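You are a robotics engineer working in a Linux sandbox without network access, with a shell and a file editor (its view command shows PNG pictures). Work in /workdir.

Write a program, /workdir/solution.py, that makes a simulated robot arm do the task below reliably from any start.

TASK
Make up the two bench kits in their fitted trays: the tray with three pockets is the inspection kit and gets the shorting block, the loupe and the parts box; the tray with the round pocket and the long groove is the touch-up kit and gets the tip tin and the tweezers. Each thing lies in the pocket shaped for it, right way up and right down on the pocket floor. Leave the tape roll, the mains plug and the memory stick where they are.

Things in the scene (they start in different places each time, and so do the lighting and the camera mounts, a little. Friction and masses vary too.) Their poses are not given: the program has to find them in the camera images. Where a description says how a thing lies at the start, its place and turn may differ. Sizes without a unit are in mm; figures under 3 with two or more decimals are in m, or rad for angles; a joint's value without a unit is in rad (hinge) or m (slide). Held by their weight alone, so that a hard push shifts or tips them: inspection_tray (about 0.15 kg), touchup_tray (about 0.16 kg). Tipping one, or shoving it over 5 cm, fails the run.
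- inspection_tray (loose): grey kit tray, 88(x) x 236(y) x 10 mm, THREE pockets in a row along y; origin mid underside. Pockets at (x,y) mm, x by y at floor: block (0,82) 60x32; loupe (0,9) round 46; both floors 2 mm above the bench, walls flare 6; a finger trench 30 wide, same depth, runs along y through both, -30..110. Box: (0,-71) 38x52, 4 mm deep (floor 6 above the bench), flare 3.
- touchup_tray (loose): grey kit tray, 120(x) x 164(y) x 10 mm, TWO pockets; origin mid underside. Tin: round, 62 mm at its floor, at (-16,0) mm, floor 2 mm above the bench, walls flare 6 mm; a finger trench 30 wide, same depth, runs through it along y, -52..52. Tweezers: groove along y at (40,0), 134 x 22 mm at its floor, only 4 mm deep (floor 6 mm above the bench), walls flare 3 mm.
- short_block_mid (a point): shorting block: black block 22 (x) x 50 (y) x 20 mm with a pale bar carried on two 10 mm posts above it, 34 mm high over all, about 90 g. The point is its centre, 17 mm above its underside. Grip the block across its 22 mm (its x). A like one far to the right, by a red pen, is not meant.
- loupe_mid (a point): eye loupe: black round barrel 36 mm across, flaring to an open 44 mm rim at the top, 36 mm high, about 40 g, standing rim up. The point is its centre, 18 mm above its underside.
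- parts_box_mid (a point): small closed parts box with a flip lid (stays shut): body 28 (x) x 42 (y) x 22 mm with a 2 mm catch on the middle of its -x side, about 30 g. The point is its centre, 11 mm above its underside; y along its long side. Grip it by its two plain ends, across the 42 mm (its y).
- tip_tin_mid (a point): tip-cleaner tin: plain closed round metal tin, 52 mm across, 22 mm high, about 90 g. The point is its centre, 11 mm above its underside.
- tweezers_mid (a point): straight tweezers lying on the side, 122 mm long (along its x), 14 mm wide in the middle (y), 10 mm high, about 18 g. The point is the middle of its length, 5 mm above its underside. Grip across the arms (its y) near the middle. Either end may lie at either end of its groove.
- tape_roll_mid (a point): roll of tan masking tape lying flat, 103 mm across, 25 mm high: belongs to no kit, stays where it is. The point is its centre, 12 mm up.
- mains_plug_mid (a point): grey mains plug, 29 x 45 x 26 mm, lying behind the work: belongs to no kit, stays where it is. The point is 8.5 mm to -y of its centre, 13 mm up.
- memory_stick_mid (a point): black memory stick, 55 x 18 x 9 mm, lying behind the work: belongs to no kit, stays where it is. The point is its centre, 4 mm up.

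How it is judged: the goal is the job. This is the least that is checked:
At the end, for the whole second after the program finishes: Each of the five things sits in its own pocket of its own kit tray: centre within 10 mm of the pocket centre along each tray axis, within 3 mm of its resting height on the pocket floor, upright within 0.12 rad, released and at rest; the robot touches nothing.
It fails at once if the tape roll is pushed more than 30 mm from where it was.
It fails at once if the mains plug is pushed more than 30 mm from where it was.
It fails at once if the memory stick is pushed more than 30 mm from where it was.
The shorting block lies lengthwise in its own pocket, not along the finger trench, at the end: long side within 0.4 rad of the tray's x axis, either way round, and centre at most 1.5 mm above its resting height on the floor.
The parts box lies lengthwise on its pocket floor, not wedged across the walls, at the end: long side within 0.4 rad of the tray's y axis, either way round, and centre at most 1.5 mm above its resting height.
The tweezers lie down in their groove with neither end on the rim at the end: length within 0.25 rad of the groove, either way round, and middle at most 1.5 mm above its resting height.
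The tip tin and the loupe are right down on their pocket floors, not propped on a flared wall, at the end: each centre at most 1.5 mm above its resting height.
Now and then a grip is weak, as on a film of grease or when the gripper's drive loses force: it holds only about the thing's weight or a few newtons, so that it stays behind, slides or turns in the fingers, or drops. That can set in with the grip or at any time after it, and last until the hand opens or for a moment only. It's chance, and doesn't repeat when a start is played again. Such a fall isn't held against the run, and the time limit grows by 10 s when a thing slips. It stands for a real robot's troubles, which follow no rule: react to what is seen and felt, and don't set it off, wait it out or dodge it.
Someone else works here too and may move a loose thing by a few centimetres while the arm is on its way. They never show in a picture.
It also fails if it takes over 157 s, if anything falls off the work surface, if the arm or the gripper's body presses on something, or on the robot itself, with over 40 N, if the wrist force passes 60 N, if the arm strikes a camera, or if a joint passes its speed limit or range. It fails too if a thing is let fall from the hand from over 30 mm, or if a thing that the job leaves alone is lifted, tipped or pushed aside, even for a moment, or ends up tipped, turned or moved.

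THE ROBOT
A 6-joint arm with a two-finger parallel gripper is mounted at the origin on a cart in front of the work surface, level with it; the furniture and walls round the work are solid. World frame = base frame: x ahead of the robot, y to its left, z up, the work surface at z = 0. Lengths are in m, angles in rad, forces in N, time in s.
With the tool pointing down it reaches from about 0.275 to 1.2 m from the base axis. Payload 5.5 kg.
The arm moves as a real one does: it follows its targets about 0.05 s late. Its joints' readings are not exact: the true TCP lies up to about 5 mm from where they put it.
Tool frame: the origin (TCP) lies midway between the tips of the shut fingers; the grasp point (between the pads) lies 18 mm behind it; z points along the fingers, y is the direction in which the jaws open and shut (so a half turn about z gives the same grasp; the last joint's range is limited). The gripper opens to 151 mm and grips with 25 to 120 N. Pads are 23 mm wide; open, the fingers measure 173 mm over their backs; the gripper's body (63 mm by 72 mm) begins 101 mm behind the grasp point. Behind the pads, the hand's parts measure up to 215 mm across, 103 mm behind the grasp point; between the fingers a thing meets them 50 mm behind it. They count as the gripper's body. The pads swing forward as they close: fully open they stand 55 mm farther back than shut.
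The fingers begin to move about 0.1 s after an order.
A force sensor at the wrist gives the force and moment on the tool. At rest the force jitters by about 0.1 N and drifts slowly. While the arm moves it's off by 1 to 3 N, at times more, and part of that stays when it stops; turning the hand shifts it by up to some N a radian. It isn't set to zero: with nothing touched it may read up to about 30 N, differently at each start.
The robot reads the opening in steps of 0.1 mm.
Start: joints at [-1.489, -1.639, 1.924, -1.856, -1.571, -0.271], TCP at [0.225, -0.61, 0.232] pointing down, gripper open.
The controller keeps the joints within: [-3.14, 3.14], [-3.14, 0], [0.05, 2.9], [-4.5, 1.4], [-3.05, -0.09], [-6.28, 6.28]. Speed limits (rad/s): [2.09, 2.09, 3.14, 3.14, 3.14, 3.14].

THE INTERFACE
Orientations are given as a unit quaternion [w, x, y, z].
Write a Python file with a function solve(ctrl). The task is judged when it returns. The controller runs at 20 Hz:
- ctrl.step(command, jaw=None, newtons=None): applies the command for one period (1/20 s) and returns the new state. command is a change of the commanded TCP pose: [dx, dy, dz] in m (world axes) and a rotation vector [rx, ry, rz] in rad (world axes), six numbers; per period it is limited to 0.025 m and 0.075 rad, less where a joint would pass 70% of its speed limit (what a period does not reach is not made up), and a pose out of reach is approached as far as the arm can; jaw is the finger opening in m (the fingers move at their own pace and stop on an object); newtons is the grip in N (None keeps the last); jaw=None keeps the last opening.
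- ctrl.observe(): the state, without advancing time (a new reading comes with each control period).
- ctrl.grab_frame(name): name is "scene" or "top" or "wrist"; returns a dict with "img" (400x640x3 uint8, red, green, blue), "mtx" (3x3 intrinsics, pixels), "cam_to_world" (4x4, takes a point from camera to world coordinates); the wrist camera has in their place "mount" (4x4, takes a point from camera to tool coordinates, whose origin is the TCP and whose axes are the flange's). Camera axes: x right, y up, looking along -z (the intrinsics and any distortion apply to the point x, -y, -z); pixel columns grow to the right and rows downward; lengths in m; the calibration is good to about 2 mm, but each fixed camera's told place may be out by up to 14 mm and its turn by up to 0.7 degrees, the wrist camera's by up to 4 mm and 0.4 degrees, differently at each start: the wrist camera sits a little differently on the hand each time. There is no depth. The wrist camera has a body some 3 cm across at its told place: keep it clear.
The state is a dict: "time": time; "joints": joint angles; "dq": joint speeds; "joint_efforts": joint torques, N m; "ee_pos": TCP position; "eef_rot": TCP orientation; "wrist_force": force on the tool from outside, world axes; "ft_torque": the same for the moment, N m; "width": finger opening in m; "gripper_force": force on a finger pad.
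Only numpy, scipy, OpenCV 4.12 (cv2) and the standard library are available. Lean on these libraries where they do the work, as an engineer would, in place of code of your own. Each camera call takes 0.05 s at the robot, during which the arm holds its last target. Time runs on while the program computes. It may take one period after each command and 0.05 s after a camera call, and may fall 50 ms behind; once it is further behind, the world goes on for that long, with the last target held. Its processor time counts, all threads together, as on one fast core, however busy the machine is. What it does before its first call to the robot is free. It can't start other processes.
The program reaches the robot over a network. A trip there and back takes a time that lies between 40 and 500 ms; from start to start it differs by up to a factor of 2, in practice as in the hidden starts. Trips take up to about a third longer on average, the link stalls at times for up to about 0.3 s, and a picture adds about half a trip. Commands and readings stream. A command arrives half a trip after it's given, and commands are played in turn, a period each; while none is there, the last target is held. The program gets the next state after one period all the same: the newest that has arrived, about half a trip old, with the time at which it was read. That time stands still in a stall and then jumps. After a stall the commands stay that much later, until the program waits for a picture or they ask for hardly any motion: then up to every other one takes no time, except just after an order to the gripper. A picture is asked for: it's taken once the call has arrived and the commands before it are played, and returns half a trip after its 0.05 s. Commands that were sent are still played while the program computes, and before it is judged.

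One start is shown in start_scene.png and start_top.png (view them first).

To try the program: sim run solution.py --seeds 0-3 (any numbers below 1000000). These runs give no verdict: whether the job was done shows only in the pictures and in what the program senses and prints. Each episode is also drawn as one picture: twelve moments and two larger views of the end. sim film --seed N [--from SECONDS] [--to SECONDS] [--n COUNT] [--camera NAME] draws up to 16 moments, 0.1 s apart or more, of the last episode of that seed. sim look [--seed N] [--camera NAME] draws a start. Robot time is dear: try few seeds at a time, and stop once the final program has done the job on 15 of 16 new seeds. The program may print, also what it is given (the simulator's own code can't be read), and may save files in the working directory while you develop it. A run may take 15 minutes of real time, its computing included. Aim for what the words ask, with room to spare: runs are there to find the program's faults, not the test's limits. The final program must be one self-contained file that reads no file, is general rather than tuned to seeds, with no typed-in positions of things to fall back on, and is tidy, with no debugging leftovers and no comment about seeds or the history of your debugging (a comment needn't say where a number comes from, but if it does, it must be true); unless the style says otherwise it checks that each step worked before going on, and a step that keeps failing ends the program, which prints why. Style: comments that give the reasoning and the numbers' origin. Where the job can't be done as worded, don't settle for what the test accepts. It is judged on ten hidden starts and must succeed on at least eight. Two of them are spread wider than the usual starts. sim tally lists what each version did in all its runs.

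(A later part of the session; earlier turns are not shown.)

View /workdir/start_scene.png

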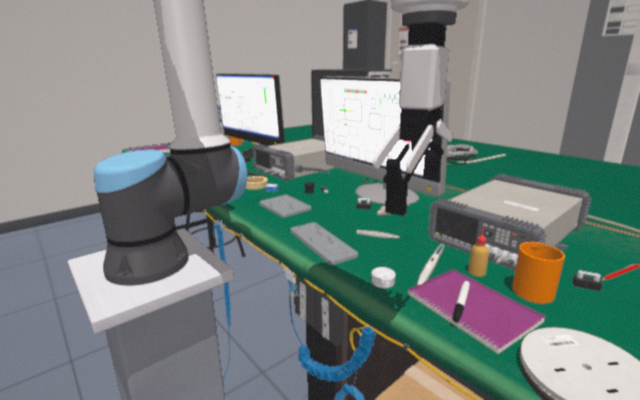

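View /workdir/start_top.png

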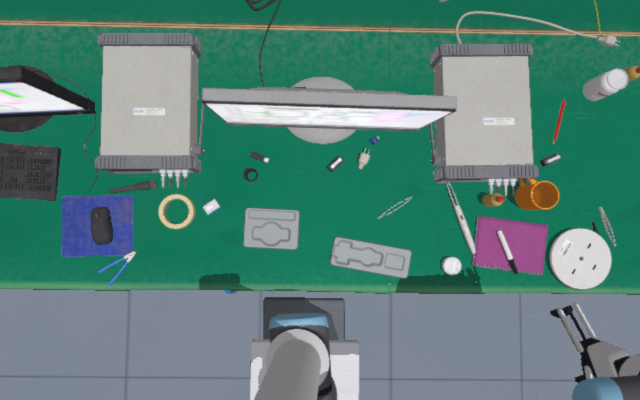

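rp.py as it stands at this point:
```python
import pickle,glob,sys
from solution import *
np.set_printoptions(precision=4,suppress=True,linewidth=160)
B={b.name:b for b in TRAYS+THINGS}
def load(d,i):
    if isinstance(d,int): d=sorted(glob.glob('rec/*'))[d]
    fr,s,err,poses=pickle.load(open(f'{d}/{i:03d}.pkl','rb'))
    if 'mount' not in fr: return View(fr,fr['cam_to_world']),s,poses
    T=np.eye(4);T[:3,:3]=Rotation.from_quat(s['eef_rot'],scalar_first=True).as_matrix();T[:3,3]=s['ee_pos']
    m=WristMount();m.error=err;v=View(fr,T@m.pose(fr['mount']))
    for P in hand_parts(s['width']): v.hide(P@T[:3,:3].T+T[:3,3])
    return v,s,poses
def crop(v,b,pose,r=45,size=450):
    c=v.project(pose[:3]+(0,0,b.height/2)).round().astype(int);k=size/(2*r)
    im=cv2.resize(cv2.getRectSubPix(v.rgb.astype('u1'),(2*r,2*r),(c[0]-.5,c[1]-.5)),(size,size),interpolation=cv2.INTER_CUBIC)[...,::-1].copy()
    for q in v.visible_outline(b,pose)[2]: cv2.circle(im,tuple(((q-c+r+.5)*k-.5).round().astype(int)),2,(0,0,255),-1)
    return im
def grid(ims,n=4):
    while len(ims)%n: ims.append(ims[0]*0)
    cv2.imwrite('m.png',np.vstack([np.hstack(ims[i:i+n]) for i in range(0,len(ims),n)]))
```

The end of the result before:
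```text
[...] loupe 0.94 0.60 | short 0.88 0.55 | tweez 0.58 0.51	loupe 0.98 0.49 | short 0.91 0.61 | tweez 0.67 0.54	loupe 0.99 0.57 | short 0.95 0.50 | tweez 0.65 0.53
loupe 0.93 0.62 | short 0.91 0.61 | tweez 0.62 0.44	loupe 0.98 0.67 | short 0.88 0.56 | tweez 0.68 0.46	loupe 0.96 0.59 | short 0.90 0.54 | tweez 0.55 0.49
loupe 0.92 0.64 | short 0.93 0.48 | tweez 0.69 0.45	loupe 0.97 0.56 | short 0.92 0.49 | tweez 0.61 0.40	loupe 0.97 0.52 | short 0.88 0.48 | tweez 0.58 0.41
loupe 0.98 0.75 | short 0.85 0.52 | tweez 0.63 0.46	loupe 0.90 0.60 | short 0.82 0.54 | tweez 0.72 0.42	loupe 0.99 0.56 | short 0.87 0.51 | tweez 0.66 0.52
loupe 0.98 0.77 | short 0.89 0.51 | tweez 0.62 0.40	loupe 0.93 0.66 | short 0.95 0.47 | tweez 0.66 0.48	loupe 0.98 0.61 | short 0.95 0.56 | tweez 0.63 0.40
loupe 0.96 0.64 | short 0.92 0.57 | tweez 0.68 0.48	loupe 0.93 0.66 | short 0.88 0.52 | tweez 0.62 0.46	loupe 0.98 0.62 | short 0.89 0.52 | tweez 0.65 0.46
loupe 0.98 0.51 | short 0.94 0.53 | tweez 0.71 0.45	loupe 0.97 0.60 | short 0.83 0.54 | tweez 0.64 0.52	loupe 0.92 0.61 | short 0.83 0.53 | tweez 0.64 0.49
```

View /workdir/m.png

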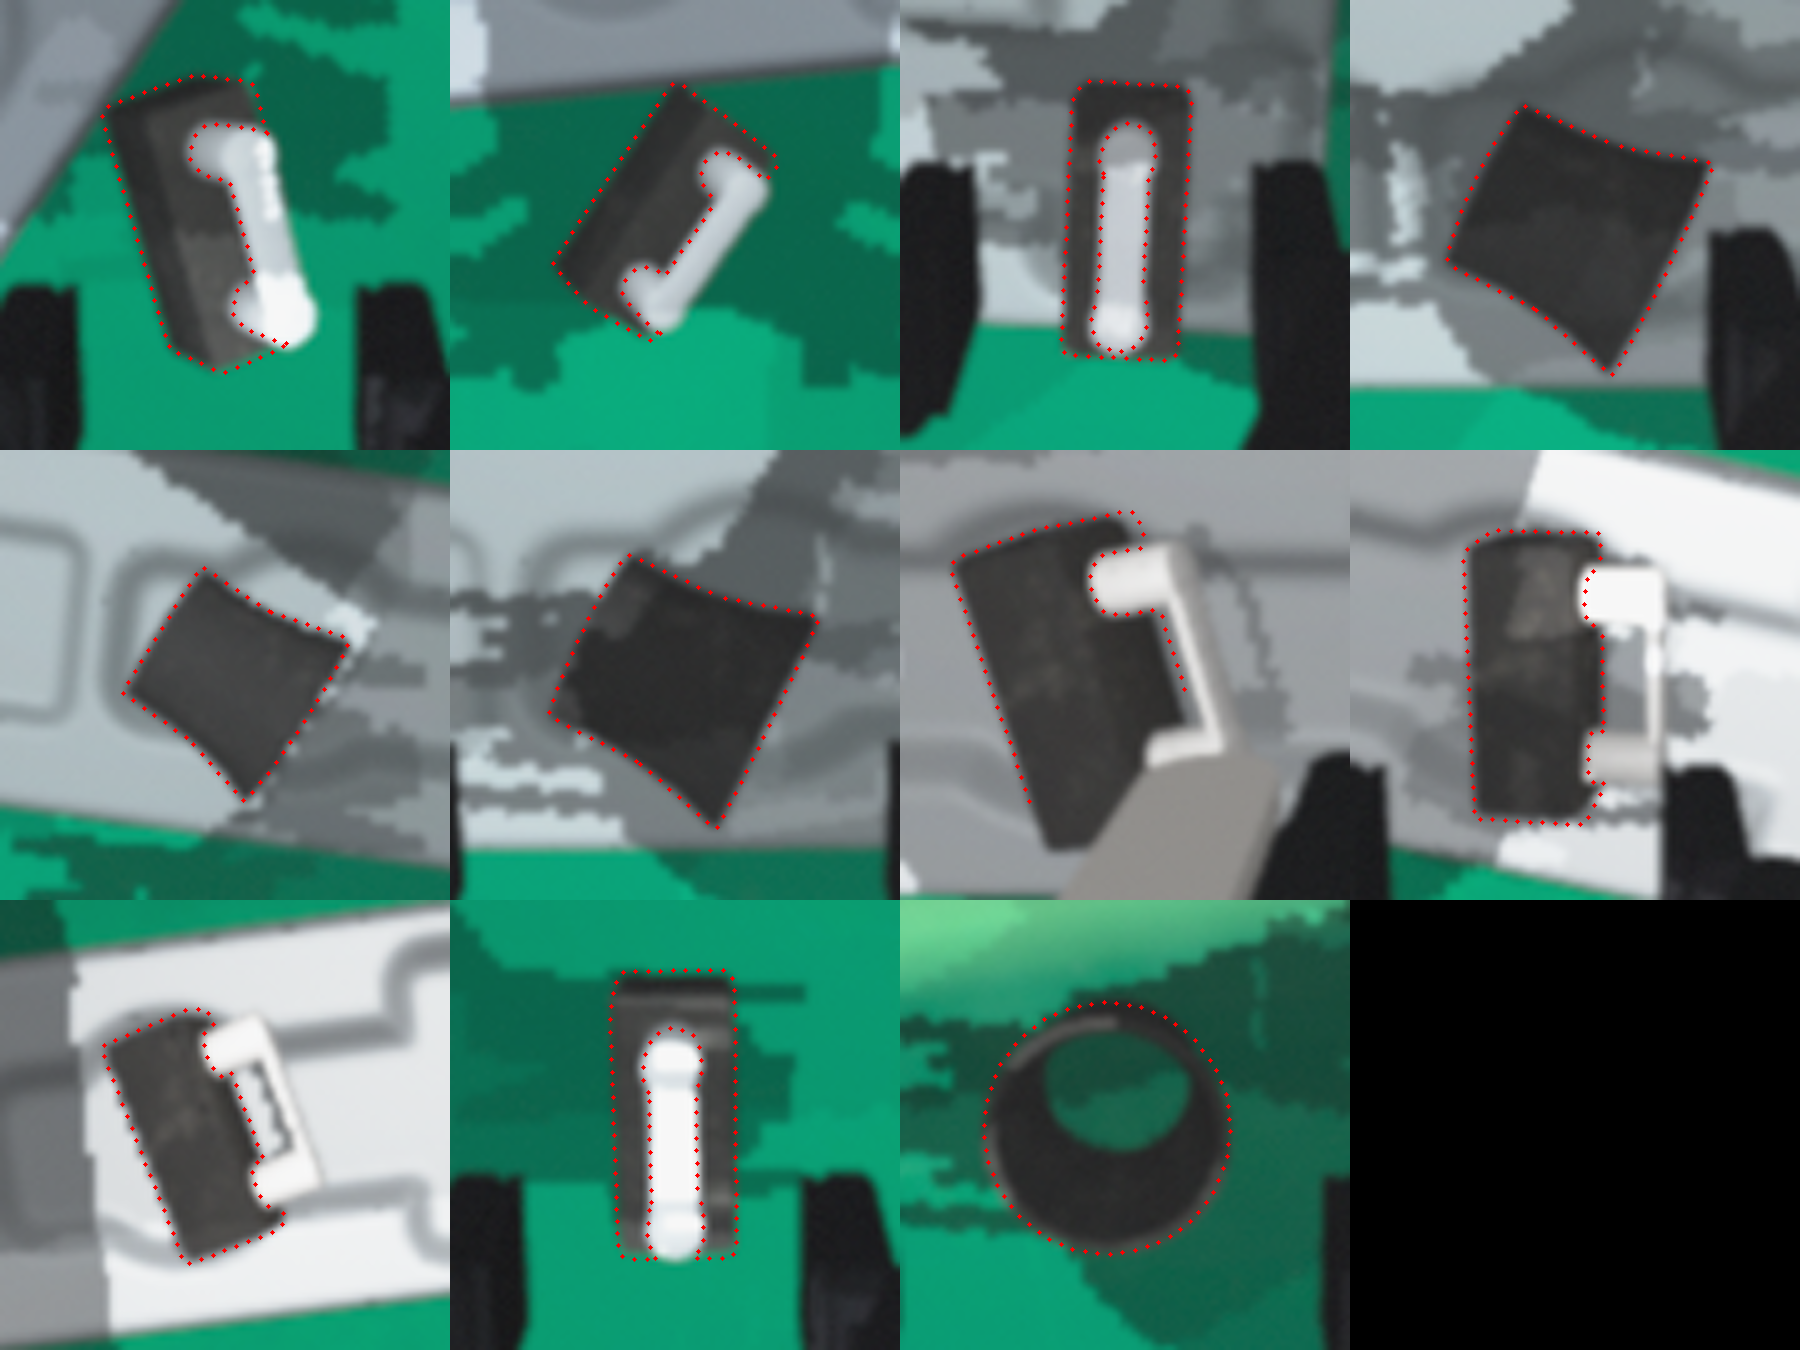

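```bash
cd /workdir; cat > t5.py <<'E'
from rp import *
f0=pickle.load(open('d/p0.pkl','rb'))[1]['top']
for i in range(0,42):
    f=dict(f0,img=cv2.imread(f'tops/s{i}.png')[...,::-1].copy());v=View(f,f['cam_to_world']);o=''
    F=v.search(TWEEZERS,[np.r_[.53,y,0,0] for y in(-.22,.27)],.25,tries=4)
    for x in F:
        g=greenness(sample(v.rgb,v.project(placed(ring(140,36,18,0),x.pose))[None]))>.12
        c=greenness(sample(v.rgb,v.project(placed(np.linspace((-.02,0,.005),(.02,0,.005),7),x.pose))[None])).mean()
        o+=' | %.2f (%.2f %.2f) g%.2f c%.2f'%(x.score,*x.pose[:2],g.mean(),c)
    print(i,o)
E
OMP_NUM_THREADS=1 python3 t5.py
```

```text
0  | 0.66 (0.45 -0.38) g1.00 c0.29 | 0.45 (0.73 0.33) g0.43 c0.09 | 0.41 (0.58 -0.44) g0.36 c0.20 | 0.35 (0.58 -0.44) g0.36 c0.21
1  | 0.63 (0.61 -0.11) g1.00 c0.37 | 0.50 (0.62 0.40) g0.46 c0.25 | 0.43 (0.62 -0.42) g0.36 c0.18 | 0.35 (0.61 -0.42) g0.43 c0.15
2  | 0.61 (0.72 -0.06) g1.00 c0.35 | 0.46 (0.61 -0.42) g0.39 c0.17 | 0.40 (0.61 -0.42) g0.39 c0.16 | 0.37 (0.57 -0.44) g0.71 c0.01
3  | 0.70 (0.66 0.26) g1.00 c0.33 | 0.50 (0.60 -0.43) g0.43 c0.17 | 0.40 (0.61 -0.43) g0.36 c0.19 | 0.37 (0.64 -0.42) g0.32 c0.11
4  | 0.71 (0.43 -0.34) g1.00 c0.37 | 0.45 (0.74 -0.36) g0.46 c0.25 | 0.44 (0.58 -0.42) g0.36 c0.24 | 0.43 (0.58 -0.42) g0.36 c0.24
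5  | 0.64 (0.63 -0.09) g1.00 c0.37 | 0.51 (0.61 -0.41) g0.32 c0.22 | 0.46 (0.60 0.44) g0.46 c0.11 | 0.44 (0.60 -0.42) g0.36 c0.18
6  | 0.58 (0.64 -0.24) g1.00 c0.33 | 0.51 (0.58 -0.42) g0.61 c0.10 | 0.38 (0.58 -0.42) g0.54 c0.12 | 0.35 (0.60 -0.42) g0.36 c0.19
7  | 0.63 (0.73 0.18) g1.00 c0.36 | 0.36 (0.77 -0.35) g0.43 c0.24 | 0.34 (0.62 -0.41) g0.36 c0.19 | 0.31 (0.61 -0.41) g0.43 c0.17
8  | 0.67 (0.50 -0.28) g1.00 c0.34 | 0.51 (0.61 -0.41) g0.32 c0.25 | 0.42 (0.59 -0.42) g0.50 c0.17 | 0.35 (0.48 -0.05) g0.86 c-0.00
9  | 0.65 (0.62 0.04) g1.00 c0.38 | 0.45 (0.62 0.38) g0.43 c0.25 | 0.43 (0.59 -0.44) g0.39 c0.19 | 0.41 (0.60 -0.44) g0.32 c0.22
10  | 0.70 (0.47 -0.39) g1.00 c0.28 | 0.70 (0.47 -0.39) g1.00 c0.28 | 0.47 (0.62 -0.39) g0.32 c0.21 | 0.45 (0.61 -0.40) g0.36 c0.17
11  | 0.65 (0.42 -0.27) g1.00 c0.32 | 0.48 (0.56 -0.44) g0.39 c0.19 | 0.47 (0.57 -0.44) g0.36 c0.21 | 0.35 (0.58 -0.43) g0.29 c0.21
12  | 0.63 (0.65 0.26) g1.00 c0.34 | 0.63 (0.65 0.26) g1.00 c0.34 | 0.46 (0.58 -0.41) g0.39 c0.20 | 0.43 (0.59 -0.41) g0.36 c0.23
13  | 0.55 (0.65 -0.19) g1.00 c0.33 | 0.54 (0.65 -0.19) g1.00 c0.34 | 0.43 (0.62 -0.44) g0.36 c0.21 | 0.41 (0.60 -0.45) g0.71 c0.11
14  | 0.64 (0.61 -0.19) g1.00 c0.35 | 0.62 (0.51 -0.47) g0.57 c0.01 | 0.46 (0.59 -0.43) g0.36 c0.23 | 0.46 (0.59 -0.43) g0.36 c0.21
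15  | 0.64 (0.69 -0.08) g1.00 c0.35 | 0.50 (0.52 -0.47) g0.61 c0.00 | 0.49 (0.60 -0.44) g0.36 c0.19 | 0.46 (0.60 -0.44) g0.36 c0.19
16  | 0.66 (0.61 0.25) g1.00 c0.36 | 0.65 (0.61 0.25) g1.00 c0.36 | 0.51 (0.59 -0.43) g0.54 c0.13 | 0.42 (0.60 -0.43) g0.36 c0.19
17  | 0.60 (0.70 -0.10) g1.00 c0.34 | 0.48 (0.62 -0.43) g0.32 c0.23 | 0.40 (0.62 -0.43) g0.36 c0.22 | 0.36 (0.57 -0.45) g0.75 c0.02
18  | 0.60 (0.71 0.04) g1.00 c0.37 | 0.40 (0.60 -0.43) g0.36 c0.22 | 0.36 (0.60 -0.43) g0.36 c0.22 | 0.30 (0.59 -0.44) g0.43 c0.18
19  | 0.55 (0.55 0.43) g1.00 c0.32 | 0.50 (0.76 -0.36) g0.43 c0.23 | 0.42 (0.60 -0.42) g0.36 c0.20 | 0.37 (0.60 -0.42) g0.36 c0.21
20  | 0.62 (0.64 -0.08) g1.00 c0.31 | 0.41 (0.61 -0.41) g0.32 c0.12 | 0.36 (0.63 -0.04) g0.61 c0.22 | 0.22 (0.64 -0.09) g0.93 c0.26
21  | 0.58 (0.49 -0.29) g1.00 c0.37 | 0.58 (0.49 -0.29) g1.00 c0.37 | 0.51 (0.57 -0.40) g0.29 c0.16 | 0.47 (0.56 -0.41) g0.39 c0.13
22  | 0.67 (0.43 0.41) g1.00 c0.32 | 0.65 (0.43 0.41) g1.00 c0.33 | 0.54 (0.58 -0.42) g0.32 c0.23 | 0.33 (0.56 -0.43) g0.43 c0.16
23  | 0.65 (0.51 0.40) g1.00 c0.30 | 0.53 (0.58 -0.40) g0.54 c0.08 | 0.50 (0.60 -0.40) g0.32 c0.13 | 0.49 (0.51 -0.43) g0.50 c0.02
24  | 0.62 (0.69 -0.20) g1.00 c0.39 | 0.62 (0.69 -0.20) g1.00 c0.39 | 0.44 (0.61 -0.44) g0.36 c0.19 | 0.44 (0.60 -0.44) g0.39 c0.17
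25  | 0.68 (0.56 -0.29) g1.00 c0.25 | 0.46 (0.58 -0.41) g0.54 c0.09 | 0.41 (0.58 -0.41) g0.50 c0.09 | 0.38 (0.60 -0.41) g0.32 c0.13
26  | 0.55 (0.59 0.12) g1.00 c0.35 | 0.49 (0.60 -0.42) g0.32 c0.24 | 0.49 (0.59 -0.42) g0.39 c0.19 | 0.18 (0.59 0.15) g1.00 c0.24
27  | 0.69 (0.68 0.27) g1.00 c0.33 | 0.45 (0.59 -0.40) g0.39 c0.16 | 0.43 (0.61 -0.40) g0.29 c0.18 | 0.36 (0.60 -0.40) g0.36 c0.18
28  | 0.61 (0.69 0.23) g1.00 c0.36 | 0.61 (0.69 0.23) g1.00 c0.36 | 0.40 (0.61 -0.41) g0.36 c0.17 | 0.39 (0.61 -0.41) g0.36 c0.16
29  | 0.58 (0.34 -0.38) g1.00 c0.36 | 0.41 (0.58 -0.43) g0.36 c0.20 | 0.37 (0.33 -0.40) g0.93 c0.33 | 0.35 (0.58 -0.43) g0.36 c0.23
30  | 0.63 (0.66 -0.25) g1.00 c0.33 | 0.46 (0.59 -0.43) g0.57 c0.09 | 0.34 (0.60 -0.43) g0.36 c0.16 | 0.32 (0.66 -0.26) g1.00 c0.32
31  | 0.72 (0.40 0.39) g1.00 c0.36 | 0.42 (0.60 -0.41) g0.36 c0.16 | 0.36 (0.58 -0.42) g0.50 c0.11 | 0.29 (0.57 0.26) g0.86 c-0.01
32  | 0.66 (0.51 0.32) g1.00 c0.35 | 0.52 (0.60 -0.41) g0.32 c0.22 | 0.47 (0.59 -0.41) g0.36 c0.18 | 0.29 (0.54 0.33) g1.00 c0.24
33  | 0.62 (0.68 0.10) g1.00 c0.34 | 0.40 (0.58 -0.44) g0.32 c0.18 | 0.39 (0.56 -0.45) g0.71 c0.08 | 0.36 (0.73 -0.38) g0.50 c0.25
34  | 0.66 (0.40 0.39) g1.00 c0.33 | 0.65 (0.40 0.39) g1.00 c0.34 | 0.48 (0.63 -0.42) g0.32 c0.19 | 0.44 (0.61 -0.43) g0.54 c0.13
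35  | 0.63 (0.69 -0.13) g1.00 c0.30 | 0.40 (0.59 -0.42) g0.36 c0.20 | 0.33 (0.58 -0.42) g0.46 c0.15 | 0.31 (0.61 -0.41) g0.32 c0.19
36  | 0.68 (0.37 -0.46) g1.00 c0.33 | 0.48 (0.74 -0.38) g0.57 c0.22 | 0.48 (0.57 -0.45) g0.57 c0.14 | 0.36 (0.59 -0.44) g0.32 c0.22
37  | 0.62 (0.53 -0.33) g1.00 c0.38 | 0.46 (0.57 -0.43) g0.39 c0.20 | 0.32 (0.58 -0.43) g0.36 c0.24 | 0.30 (0.60 0.43) g0.54 c0.38
38  | 0.65 (0.65 0.17) g1.00 c0.34 | 0.46 (0.73 0.34) g0.43 c0.07 | 0.44 (0.58 -0.44) g0.36 c0.23 | 0.37 (0.55 -0.45) g0.79 c0.08
39  | 0.71 (0.51 -0.31) g1.00 c0.33 | 0.45 (0.61 0.41) g0.50 c0.38 | 0.44 (0.61 -0.44) g0.39 c0.22 | 0.41 (0.62 -0.44) g0.36 c0.22
40  | 0.64 (0.38 -0.40) g1.00 c0.35 | 0.52 (0.57 -0.45) g0.36 c0.20 | 0.48 (0.58 -0.45) g0.36 c0.21 | 0.28 (0.39 -0.38) g1.00 c0.26
41  | 0.64 (0.67 0.14) g1.00 c0.26 | 0.49 (0.57 -0.43) g0.39 c0.15 | 0.38 (0.57 -0.42) g0.36 c0.17 | 0.32 (0.61 -0.41) g0.32 c0.11
```

```bash
cd /workdir; ls; sed -n '/^# -* room to move/,$p' job.py; sed -n '/^class Arm/,/^# -* room to move/p' job.py | head -60
```

```text
ba.py
ba2.py
build.sh
d
dev.py
devdrop.py
drop.py
ed.py
ends.py
fing.py
harness.py
job.py
m.png
m2.png
pics
pr
probe.py
rec
rp.py
show.py
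solution.py
st.py
start_scene.png
start_top.png
t1.py
t2.py
t3.py
t4.py
t5.py
tops
tt.py
tv.py
vis.py
# ------------------------------------------------------------------------------- room to move

# Fixed furniture that stands higher than the fingers, as (x0, x1, y0, y1), measured in the top
# and wrist pictures: the monitor, the left instrument and its leads, the right instrument, and
# the bottle and mug in front of that.
MONITOR_X = 0.765
FURNITURE = np.array([(MONITOR_X, 1.2, -0.4, 0.3), (0.645, 1.2, 0.30, 0.7), (0.60, 1.2, 0.345, 0.7),
                      (0.615, 1.2, -0.8, -0.355), (0.53, 1.2, -0.8, -0.51)])
CLUTTER_HEIGHT = 30 * MM  # whatever else lies on the mat; the tape and plug are 25 and 26 mm
CELL, MAP_ORIGIN, MAP_SHAPE = 2 * MM, np.array([0.25, -0.6]), (600, 280)


def cells(points):
    return (points[..., :2] - MAP_ORIGIN) / CELL


def footprint(body, pose):
    return cv2.convexHull(cells(placed(body.hull, pose)).round().astype(np.int32))


def furniture_gap(hands, opening):
    """Least distance from the furniture to the finger links, for each of the hand poses."""
    # The links reach 38 mm beyond the pads and are 50 mm thick.
    links = ring(50, opening / MM + 76, 12, 0)
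    points = np.array([placed(links, hand)[:, :2] for hand in hands])[:, :, None]
    outside = np.maximum(FURNITURE[:, ::2] - points, points - FURNITURE[:, 1::2])
    gaps = np.linalg.norm(np.maximum(outside, 0), axis=-1) + np.minimum(outside.max(-1), 0)
    return gaps.min(axis=(1, 2))


def hand_yaws(yaw, period):
    """The equivalent yaws that keep the camera on the robot's side, away from the monitor."""
    yaws = yaw + period * np.arange(-round(4 * np.pi / period), round(4 * np.pi / period))
    return yaws[abs(yaws + np.pi) < np.pi / 2 + 0.3]


# ------------------------------------------------------------------------------------- the job

VIEW = 75 * MM    # height of the hand for a first look and for travel: over everything loose
HOVER = 14 * MM   # a carried thing's clearance; low, so that a drop does not tumble it
PARK = np.array([0.30, -0.50, 0.20, -np.pi])  # leaves the top camera's view of the mat free
PARALLAX = 0.38   # seeming shift per slide in the fingers: the camera is 87 mm out, 225 mm back
CLEARLY = 0.15    # faint outlines scored up to 0.12 higher at a wrong pose than at the true one
TRIES = 6
CREEP = 4 * MM    # creeping starts this far above the expected contact


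class Job:
    def __init__(self, ctrl):
        self.arm, self.mount = Arm(ctrl), WristMount()
        self.poses = {}      # latest estimate for each body
        self.heights = []    # (x, y, z) of the bench as the arm reports it
        self.top_shift = np.zeros(4)
        self.clutter = None
        self.grip_width = 0.0

    def say(self, text):
        print(f"{self.arm.state['time']:6.1f} s  {text}")

    # ---- what is where

    def bench(self, pose):
        """Height of the bench in the arm's terms: the nearest measurements count most."""
        if not self.heights:
            return 0.0
        known = np.array(self.heights)
        return np.average(known[:, 2], weights=1 / (((known[:, :2] - pose[:2]) ** 2).sum(1) + 0.05 ** 2))

    def pocket(self, thing):
        tray = self.poses[thing.tray]
        return np.r_[placed(np.array(thing.pocket[:3]), tray), tray[3] + thing.pocket[3]]

    def off_pocket(self, thing, pose):
        """Offset from the pocket's centre along the tray's axes, and the turn from its line."""
        offset = relative(pose, self.poses[thing.tray]) - thing.pocket
        return offset[:2], 0.0 if thing.round else wrap(offset[3], np.pi)

    def seated(self, thing, pose):
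        """Within the pocket's floor, so that no wall can prop it up."""
        offset, turn = self.off_pocket(thing, pose)
        return np.all(abs(offset) < np.array(thing.play) - 0.5 * MM) and abs(turn) < 0.1

    def tray_under(self, thing, pose):
        for tray in TRAYS:
            if cv2.intersectConvexConvex(footprint(thing, pose), footprint(tray, self.poses[tray]))[0] > 4:
                return tray
        return None

    def resting(self, thing, pose):
        """The pose at the height of what is under it; a guess if that is a tray's uneven top."""
        if self.seated(thing, pose):
            z = self.pocket(thing)[2]
        else:
            z = self.bench(pose) + (6 * MM if self.tray_under(thing, pose) else 0)
        return np.r_[pose[:2], z, pose[3]]

    def height_map(self, without, wary=False):
        """Heights above the bench.  `wary` allows for a tall thing having been moved 30 mm."""
        heights = self.clutter * np.float32(CLUTTER_HEIGHT)
        for body in TRAYS + THINGS:
            if body is not without:
                pose = self.poses[body]
                shape, top = footprint(body, pose), pose[2] - self.bench(pose) + body.height
                cv2.fillConvexPoly(heights, shape, top)
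                if wary and body.height > 24 * MM and not self.seated(body, pose):
                    cv2.polylines(heights, [shape], True, top, int(2 * 30 * MM / CELL))
        return heights

    # ---- looking

    def look(self):
        frame = self.arm.picture("wrist")
        width, tool = self.arm.state["width"], self.arm.tool()
        if self.arm.jaw > 0 and len(self.mount.edges) < 4:
            self.mount.learn(frame, width)
        view = View(frame, tool @ self.mount.pose(frame["mount"]))
        for part in hand_parts(width):
            view.hide(part @ tool[:3, :3].T + tool[:3, 3])
        return view

    @staticmethod
    def search_bench(view, body):
        """Best match anywhere on the free stretch of mat between the instruments."""
        fits = view.search(body, [np.r_[0.53, y, 0, 0] for y in (-0.22, 0.27)], 0.25, tries=4)
        if not fits or fits[0].score < 0.4:
            raise GiveUp(f"the top camera does not see the {body.name}")
        return fits[0].pose

    def survey(self):
        """Find everything from above, then measure the trays and the bench from close by."""
        frame = self.arm.picture("top")
        top = View(frame, frame["cam_to_world"])
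        # Plainest first: each find is hidden, so that it cannot pass for a later one.
        for body in TRAYS + [TIN, BOX, LOUPE, BLOCK, TWEEZERS]:
            pose = self.search_bench(top, body)
            if body in TRAYS:  # the outline fits both ways round; the shaded walls only one
                pose = min((pose, pose + (0, 0, 0, np.pi)), key=lambda p: np.log(
                    sample(top.rgb, top.project(placed(body.walls, p))[None]) + 1).mean())
            self.poses[body] = pose
            top.hide(placed(body.hull, pose))

        shifts = []
        self.arm.jaw = 0.09  # a wide gap between the fingertips gives the mount's depth
        for tray in sorted(TRAYS, key=lambda t: self.poses[t][1]):
            told = self.poses[tray]
            # Beyond the tray, so that all of it shows; its known size then gives the height.
            self.arm.move([np.r_[min(told[0] + 0.06, 0.63), told[1], 0.10, -np.pi]], TRAVEL)
            self.arm.open(0.09)
            view = self.look()
            self.find_tray(view, tray, 0.08)
            self.poses[tray] = view.refine(tray, self.poses[tray], (2, 2), z_doubt=10 * MM).pose
            self.heights.append(self.poses[tray][:3])
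            shifts.append((self.poses[tray] - told)[:2])
        # The top camera's error is the same for both trays, unless someone has moved one.
        agree = np.linalg.norm(shifts[0] - shifts[1]) < 10 * MM
        self.top_shift[:2] = np.mean(shifts, 0) if agree else min(shifts, key=np.linalg.norm)
        for thing in THINGS:
            self.poses[thing] = self.resting(thing, self.poses[thing] + self.top_shift)
        grid = np.dstack([*np.meshgrid(np.arange(MAP_SHAPE[1]), np.arange(MAP_SHAPE[0]))])
        points = np.dstack([grid * CELL + MAP_ORIGIN - self.top_shift[:2], np.full(MAP_SHAPE, 0.01)])
        self.clutter = sample(np.uint8(greenness(top.rgb) < 0.12) * top.free, top.project(points))
        self.clutter[:, :int((0.33 - MAP_ORIGIN[0]) / CELL)] = 0  # the bench's edge and the floor

    def find_tray(self, view, tray, reach=0.06):
        """Update the tray's pose, and that of what lies in it."""
        before = self.poses[tray]
        fit = view.refine(tray, before)
        if fit.score < 0.85:
            fit = max([fit, *view.search(tray, [before], reach, turn=0.5)], key=lambda f: f.score)
        if fit.score < 0.6 or fit.seen < 0.2:
            raise GiveUp(f"the {tray.name} is not where it was (score {fit.score:.2f})")
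        inside = [t for t in THINGS if t.tray is tray and self.seated(t, self.poses[t])]
        self.poses[tray] = fit.pose
        for thing in inside:
            offset = relative(self.poses[thing], before)
            self.poses[thing] = np.r_[placed(offset[:3], fit.pose), offset[3] + fit.pose[3]]

    def find(self, view, thing, reach, tiles=((0, 0),), hint=False):
        """Update the thing's pose if this view shows it within `reach` of where it was.

        Seen from above on the mat a thing scores over 0.8, and the plug passes for the box with
        0.6 at most.  A tray is a poorer background, and a `hint` is checked by a closer look.
        """
        before = self.poses[thing]
        fit = view.refine(thing, before)
        if fit.merit < 0.8:
            centres = [before + (2 * reach * i, 2 * reach * j, 0, 0) for i, j in tiles]
            fit = max([fit, *view.search(thing, centres, reach)], key=lambda f: f.merit)
        fit = view.refine(thing, self.resting(thing, fit.pose), (3, 2))
        if self.seated(thing, before):
            # White on a lit tray is faint and fits may wander, so where a thing was set down
            # counts unless some other pose is clearly better.
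            kept = view.refine(thing, before, ())
            if kept.merit > max(0.35 if thing is TWEEZERS else 0.5, fit.merit - CLEARLY):
                self.poses[thing] = fit.pose if self.seated(thing, fit.pose) else before
                return True
        if fit.merit < (0.45 if hint else 0.55 if self.tray_under(thing, fit.pose) else 0.68):
            return False
        self.poses[thing] = fit.pose
        return True

    def look_at(self, thing):
        """Look from above where the thing is thought to be."""
        pose = self.poses[thing]
        yaw, opening = self.plan_grip(thing)
        if self.seated(thing, pose):
            yaw = min(hand_yaws(self.pocket(thing)[3] + thing.grip_yaw, np.pi),
                      key=lambda a: abs(a - self.arm.target[3]))
        self.travel(np.r_[pose[:2], self.bench(pose) + VIEW, yaw], opening)
        view = self.look()
        if self.tray_under(thing, pose) is thing.tray:
            self.find_tray(view, thing.tray)
        return self.find(view, thing, 0.06)

    def locate(self, thing):
        """Find the thing with the wrist camera, searching ever wider if need be."""
        if self.look_at(thing):
            return
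        self.say(f"{thing.name}: not where expected, looking from higher up")
        x, y = self.poses[thing][:2]
        self.travel(np.r_[min(x + 0.06, 0.62), y, 0.16, -np.pi], 0.06)
        tiles = [(i, j) for i in (-0.5, 0.5) for j in (-1, 0, 1)]
        if self.find(self.look(), thing, 0.06, tiles, hint=True) and self.look_at(thing):
            return
        self.say(f"{thing.name}: still not seen, asking the top camera")
        self.travel(PARK, 0.06)
        frame = self.arm.picture("top")
        top = View(frame, frame["cam_to_world"])
        for other in THINGS:
            if other is not thing:
                top.hide(placed(other.hull, self.poses[other] - self.top_shift))
        self.poses[thing] = self.resting(thing, self.search_bench(top, thing) + self.top_shift)
        if not self.look_at(thing):
            raise GiveUp(f"the {thing.name} cannot be found lying right way up")

    # ---- planning

    def plan_grip(self, thing):
        """Hand yaw and opening that keep the fingers clear of the neighbours."""
        pose = self.poses[thing]
        blocked = self.height_map(thing) > pose[2] - self.bench(pose) + thing.tips - 3 * MM
        room = cv2.distanceTransform(np.uint8(~blocked), cv2.DIST_L2, 5) * CELL
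        goal = self.pocket(thing)[3] + thing.grip_yaw
        options = []
        for yaw in hand_yaws(goal, np.pi / 12) if thing.round else hand_yaws(pose[3] + thing.grip_yaw, np.pi):
            hand = np.r_[pose[:3], yaw]
            for margin in (9 * MM, 6 * MM, 4 * MM):
                opening = thing.span + 2 * margin
                # The fingers are 23 mm wide and 11 mm thick at the tip, a little more above.
                fingers = np.array([(x, s * (opening / 2 + y), 0) for s in (1, -1)
                                    for x in (-12 * MM, 0, 12 * MM) for y in (0, 7 * MM, 14 * MM)])
                gap = min(sample(room, cells(placed(fingers, hand))[None]).min(),
                          furniture_gap([hand], opening)[0])
                turning = abs(yaw - self.arm.target[3]) + abs(hand_yaws(goal, np.pi) - yaw).min()
                # Room counts up to 8 mm; a radian of turning is worth 0.5 mm of it.
                options.append((min(gap, 8 * MM) + margin / 2 - 0.5 * MM * turning, yaw, opening))
        return max(options)[1:]

    def route(self, goal, opening, thing=None):
        """Waypoints to `goal` round the furniture and, with a thing in hand, if possible round
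        whatever it could drop on; also the height of the highest obstacle on that way."""
        start = self.arm.target
        if thing:
            reach = int((max(thing.radius, thing.span / 2 + 12 * MM) + 15 * MM) / CELL)
            heights = cv2.dilate(self.height_map(thing, wary=True)[::2, ::2],
                                 cv2.getStructuringElement(cv2.MORPH_ELLIPSE, (reach | 1,) * 2))
        middle = (start + goal) / 2
        across = np.r_[start[1] - goal[1], goal[0] - start[0], 0, 0]
        across /= np.linalg.norm(across) + 1e-9
        options = []
        for side in (0, 0.04, -0.04, 0.08, -0.08, 0.13, -0.13):
            via = middle + side * across
            if side and via[0] < 0.37:  # a drop there might go over the bench's edge
                continue
            hands = np.vstack([np.linspace(start, via, 15), np.linspace(via, goal, 15)])
            gaps = furniture_gap(hands, opening)
            cost = (np.linalg.norm(np.diff(hands[:, :2], axis=0), axis=1).sum()
                    + 100 * max(0, min(15 * MM, gaps[0], gaps[-1]) - gaps.min()))
            below = sample(heights, cells(hands)[None] / 2) if thing else np.zeros(1)
            options.append((cost + 8 * below.max() + 8 * below.mean(), side, via, below.max()))
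        _, _, via, highest = min(options)
        return [via, goal], float(highest)

    def travel(self, goal, opening):
        """Move the empty hand, never lower than VIEW."""
        arm = self.arm
        waypoints, _ = self.route(goal, max(opening, arm.jaw))
        safe = self.bench(arm.target) + VIEW
        if arm.target[2] < safe - 20 * MM:  # straight up first, and only then change the opening
            arm.move([arm.at_height(safe)])
        arm.jaw = opening
        if np.any(abs(goal - arm.target) > (4 * MM, 4 * MM, 4 * MM, 0.1)):
            for waypoint in waypoints:
                waypoint[2] = max(waypoint[2], min(safe, goal[2]))
            arm.move(waypoints)
        arm.open(opening)

    # ---- handling

    def pick(self, thing):
        """Grip the thing; return its pose relative to the hand, and the doubt in that height."""
        arm = self.arm
        for _ in range(4):  # just above it, look again until it stays put under the fingers
            pose = self.poses[thing]
            yaw, opening = self.plan_grip(thing)
            above = np.r_[pose[:2], pose[2] + thing.height + 10 * MM, yaw]
            if np.linalg.norm((above - arm.target)[:2]) > 12 * MM or abs(yaw - arm.target[3]) > 0.3:
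                self.travel(np.r_[pose[:2], self.bench(pose) + VIEW, yaw], opening)
            arm.jaw = opening
            arm.move([above])
            arm.open(opening)
            if not self.find(self.look(), thing, 0.06):
                raise Slipped("lost from view before the grip")
            if np.linalg.norm((self.poses[thing] - pose)[:2]) < 3 * MM:
                break
        else:
            raise Slipped("does not stay put")
        pose = self.poses[thing].copy()
        if not thing.round:
            yaw += wrap(pose[3] + thing.grip_yaw - yaw, np.pi)
        tray = self.tray_under(thing, pose)
        tips = pose[2] + thing.tips
        if tray:
            tips = max(tips, self.poses[tray][2] + tray.height + 2 * MM)
        aim = np.r_[pose[:2], arm.target[2] - 3 * MM, yaw]
        if thing is TWEEZERS:  # only 10 mm high, so the fingers' height is taken by touch
            ground = self.poses[tray][2] + tray.height if tray else self.bench(pose)
            arm.move([aim, np.r_[aim[:2], ground + CREEP - swing(opening), yaw]])
            touch = arm.feel_down(ground - 7 * MM - swing(opening))
            if touch is not None and not tray:
                pose[2] = touch + swing(opening)
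                tips = pose[2] + thing.tips
                self.heights.append(pose[:3])
        arm.move([np.r_[pose[:2], tips - swing(thing.span), yaw]] if thing is TWEEZERS
                 else [aim, np.r_[aim[:2], tips - swing(thing.span), yaw]])
        width = self.grip_width = arm.close()
        if not -6 * MM < width - thing.span < 3 * MM:  # under load it reads up to 3.5 mm less
            arm.open(opening)
            raise Slipped(f"the fingers shut to {width / MM:.1f} mm")
        pose[3] = yaw - thing.grip_yaw  # the pads square it up
        return relative(pose, arm.target), 5 * MM if tray else 0.0

    def in_hand(self, view, thing, grip):
        """How far the held thing seems to have shifted towards the camera; None if it is gone.

        The pads fix it sideways.  Sliding down looks like such a shift too: see PARALLAX.
        """
        hand = self.arm.target
        expected = np.r_[placed(grip[:3], hand), hand[3] + grip[3]]
        fit = view.refine(thing, expected, (6, 3, 2))
        moved = fit.score > view.refine(thing, expected, ()).score + CLEARLY
        view.hide(placed(thing.hull, fit.pose))
        if not self.holding():
            return None
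        return (relative(fit.pose, hand) - grip)[0] if moved else 0.0

    def holding(self):
        return self.arm.state["width"] > self.grip_width - 3 * MM

    def let_go(self, thing, grip, shift, why):
        """After a slip: set down whatever is still between the fingers, and open them."""
        arm = self.arm
        arm.picture("wrist")  # by its return the braking is over and the readings are fresh
        if arm.state["width"] > 1 * MM:  # caught by its bar, the block leaves only 3 mm
            here = self.poses[thing] = self.resting(thing, arm.target + (0, 0, 0, grip[3]))
            under = sample(self.height_map(thing), cells(placed(thing.hull, here))[None]).max()
            # If it is not clear how far it has slid, it may hang by its very top.
            slid = thing.height + grip[2] if shift is None else max(0, shift) / PARALLAX
            rest = self.bench(here) + under - grip[2]
            arm.move([arm.at_height(min(arm.target[2], rest + slid + CREEP))])
            arm.feel_down(rest - 2 * MM, patience=4)
        arm.open(thing.span + 12 * MM)
        raise Slipped(why)

    def place(self, thing, grip, doubt, last_chance):
        """Carry the thing to its pocket and set it down on the floor."""
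        arm, depth = self.arm, -grip[2]

        def over_pocket(z, shift=0.0):
            pocket = self.pocket(thing)
            yaw = min(hand_yaws(pocket[3] + thing.grip_yaw, np.pi), key=lambda a: abs(a - arm.target[3]))
            offset = placed(np.r_[grip[0] + shift, grip[1], 0], np.r_[0, 0, 0, yaw])
            return np.r_[pocket[:2] - offset[:2], z + depth, yaw]

        def dropping():
            if self.holding():
                self.poses[thing] = self.resting(thing, arm.reported(arm.target[3]) + (0, 0, 0, grip[3]))
            return not self.holding()

        def carry():
            waypoints, highest = self.route(over_pocket(0), thing.span, thing)
            # Should it drop on the mat, the fingertips pass over it instead of knocking it down.
            clear = max(highest + HOVER + doubt + depth, thing.height + 3 * MM)
            for waypoint in waypoints:
                waypoint[2] = self.bench(waypoint) + clear
            return waypoints

        def check(stage):
            view = self.look()
            shift = self.in_hand(view, thing, grip)
            if shift is None or abs(shift) > 3 * MM:
                self.let_go(thing, grip, shift, f"slipped {stage}")
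            return view, shift

        waypoints = carry()
        arm.move([arm.at_height(waypoints[0][2])])
        _, shift = check("on lifting")
        if arm.state["gripper_force"] < GRIP / 2 and not last_chance:
            self.let_go(thing, grip, shift, "the grip feels weak, so it is put back")
        for _ in range(4):
            if not arm.move(waypoints, CARRY, alarm=dropping):
                self.let_go(thing, grip, None, "dropped on the way")
            view, shift = check("on the way")
            self.find_tray(view, thing.tray)
            low = over_pocket(self.poses[thing.tray][2] + thing.tray.height + 6 * MM + doubt)
            error = np.linalg.norm((low - arm.target)[:2])
            if error < 4 * MM and arm.target[2] < low[2] + 12 * MM:
                break
            waypoints = (carry() if error > 10 * MM else [np.r_[low[:2], arm.target[2], low[3]]]) + [low]
            waypoints.insert(0, arm.at_height(max(arm.target[2], waypoints[0][2])))
        else:
            raise GiveUp(f"the {thing.tray.name} does not stay put")

        # The shift may be sideways or a slide down: aim half way, and allow for the slide.
        floor = self.pocket(thing)[2]
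        start = over_pocket(floor + CREEP + doubt + max(0, shift - 0.5 * MM) / PARALLAX, shift / 2)
        if not arm.move([np.r_[start[:2], arm.target[2] - 2 * MM, start[3]], start], alarm=dropping):
            self.let_go(thing, grip, None, "dropped over its pocket")
        touch = arm.feel_down(floor + depth - doubt - 4 * MM)
        self.say(f"{thing.name}: " + ("floor not felt" if touch is None else
                                      f"floor felt {(touch - depth - floor) / MM:+.1f} mm from its expected height"))
        arm.open(thing.span + 10 * MM)
        self.poses[thing] = self.pocket(thing)

    def put_away(self, thing):
        for attempt in range(TRIES + 1):
            self.locate(thing)
            if self.seated(thing, self.poses[thing]):
                offset, turn = self.off_pocket(thing, self.poses[thing])
                self.say(f"{thing.name}: in its pocket, {offset[0] / MM:+.1f}, {offset[1] / MM:+.1f} mm "
                         f"and {turn:+.2f} rad off centre")
                return
            if attempt == TRIES:
                raise GiveUp(f"the {thing.name} is not in its pocket after {TRIES} tries")
            try:
                self.place(thing, *self.pick(thing), last_chance=attempt >= 3)
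            except Slipped as slip:
                self.say(f"{thing.name}: {slip}")

    def doubtful(self, tray):
        """The things of this kit that a look at the whole tray does not show seated."""
        x, y = self.poses[tray][:2]
        self.travel(np.r_[min(x + 0.05, 0.63), y, 0.10, -np.pi], 0.06)
        view = self.look()
        self.find_tray(view, tray)
        return [t for t in THINGS if t.tray is tray
                and not (self.find(view, t, 0.02) and self.seated(t, self.poses[t]))]

    def run(self):
        self.survey()
        for thing in THINGS:
            self.put_away(thing)
        for tray in reversed(TRAYS):  # later work, or someone else, may have disturbed a thing
            if self.arm.state["time"] < TIME_LIMIT - 12:
                for thing in self.doubtful(tray):
                    self.put_away(thing)
        self.say("both kits are made up")


def solve(ctrl):
    job = Job(ctrl)
    try:
        job.run()
    except GiveUp as reason:
        job.say(f"stopped: {reason}")
class Arm:
    """Moves the hand, always pointing down.  Its yaw is the direction of the wrist camera."""

    def __init__(self, ctrl):
        self.ctrl, self.state = ctrl, ctrl.observe()
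        self.jaw = self.state["width"]
        self.target = self.reported(0.0)

    def tool(self):
        pose = np.eye(4)
        pose[:3, :3] = Rotation.from_quat(self.state["eef_rot"], scalar_first=True).as_matrix()
        pose[:3, 3] = self.state["ee_pos"]
        return pose

    def reported(self, near_yaw):
        tool = self.tool()
        return np.r_[tool[:3, 3], near_yaw + wrap(np.arctan2(tool[1, 0], tool[0, 0]) - near_yaw)]

    def step(self, change=np.zeros(4)):
        self.state = self.ctrl.step([*change[:3], 0, 0, change[3]], jaw=self.jaw, newtons=GRIP)
        self.target = self.target + change

    def move(self, waypoints, speed=TRAVEL, alarm=None):
        """Pass through the waypoints; brake and return False if `alarm()` goes off."""
        corners = np.vstack([self.target, *waypoints])
        legs = np.diff(corners, axis=0)
        times = np.cumsum(np.r_[0, np.max([np.hypot(*legs[:, :2].T) / speed, abs(legs[:, 3]) / TURN,
                                           abs(legs[:, 2]) / VERTICAL], axis=0) + 1e-6])
        ticks = np.arange(-3, times[-1] / PERIOD + 4) * PERIOD
        path = np.column_stack([np.interp(ticks, times, c) for c in corners.T])
        # Smoothing the speed over 0.35 s rounds the corners and keeps under 2 m/s^2.
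        window = np.hanning(9)[1:-1]
        for change in convolve1d(np.diff(path, axis=0), window / window.sum(), axis=0, mode="constant"):
            self.step(change)
            if alarm and alarm():
                for share in (0.8, 0.6, 0.4, 0.2):
                    self.step(share * change)
                return False
        return True

    def at_height(self, z):
        return np.r_[self.target[:2], z, self.target[3]]

    def wait(self, done, what):
        """Hold still until `done()`.  4 s covers the slowest link, a stall and a full stroke."""
        for _ in range(int(4 / PERIOD)):
            if done():
                return
            self.step()
        raise GiveUp(f"waited in vain for {what}")

    def open(self, width):
        self.jaw = width
        self.wait(lambda: abs(self.state["width"] - width) < 0.5 * MM, "the fingers to open")

    def close(self):
        """Shut the fingers and return the opening at which they stop."""
        start, self.jaw, readings = self.state["width"], 0.0, []

        def stopped():
```

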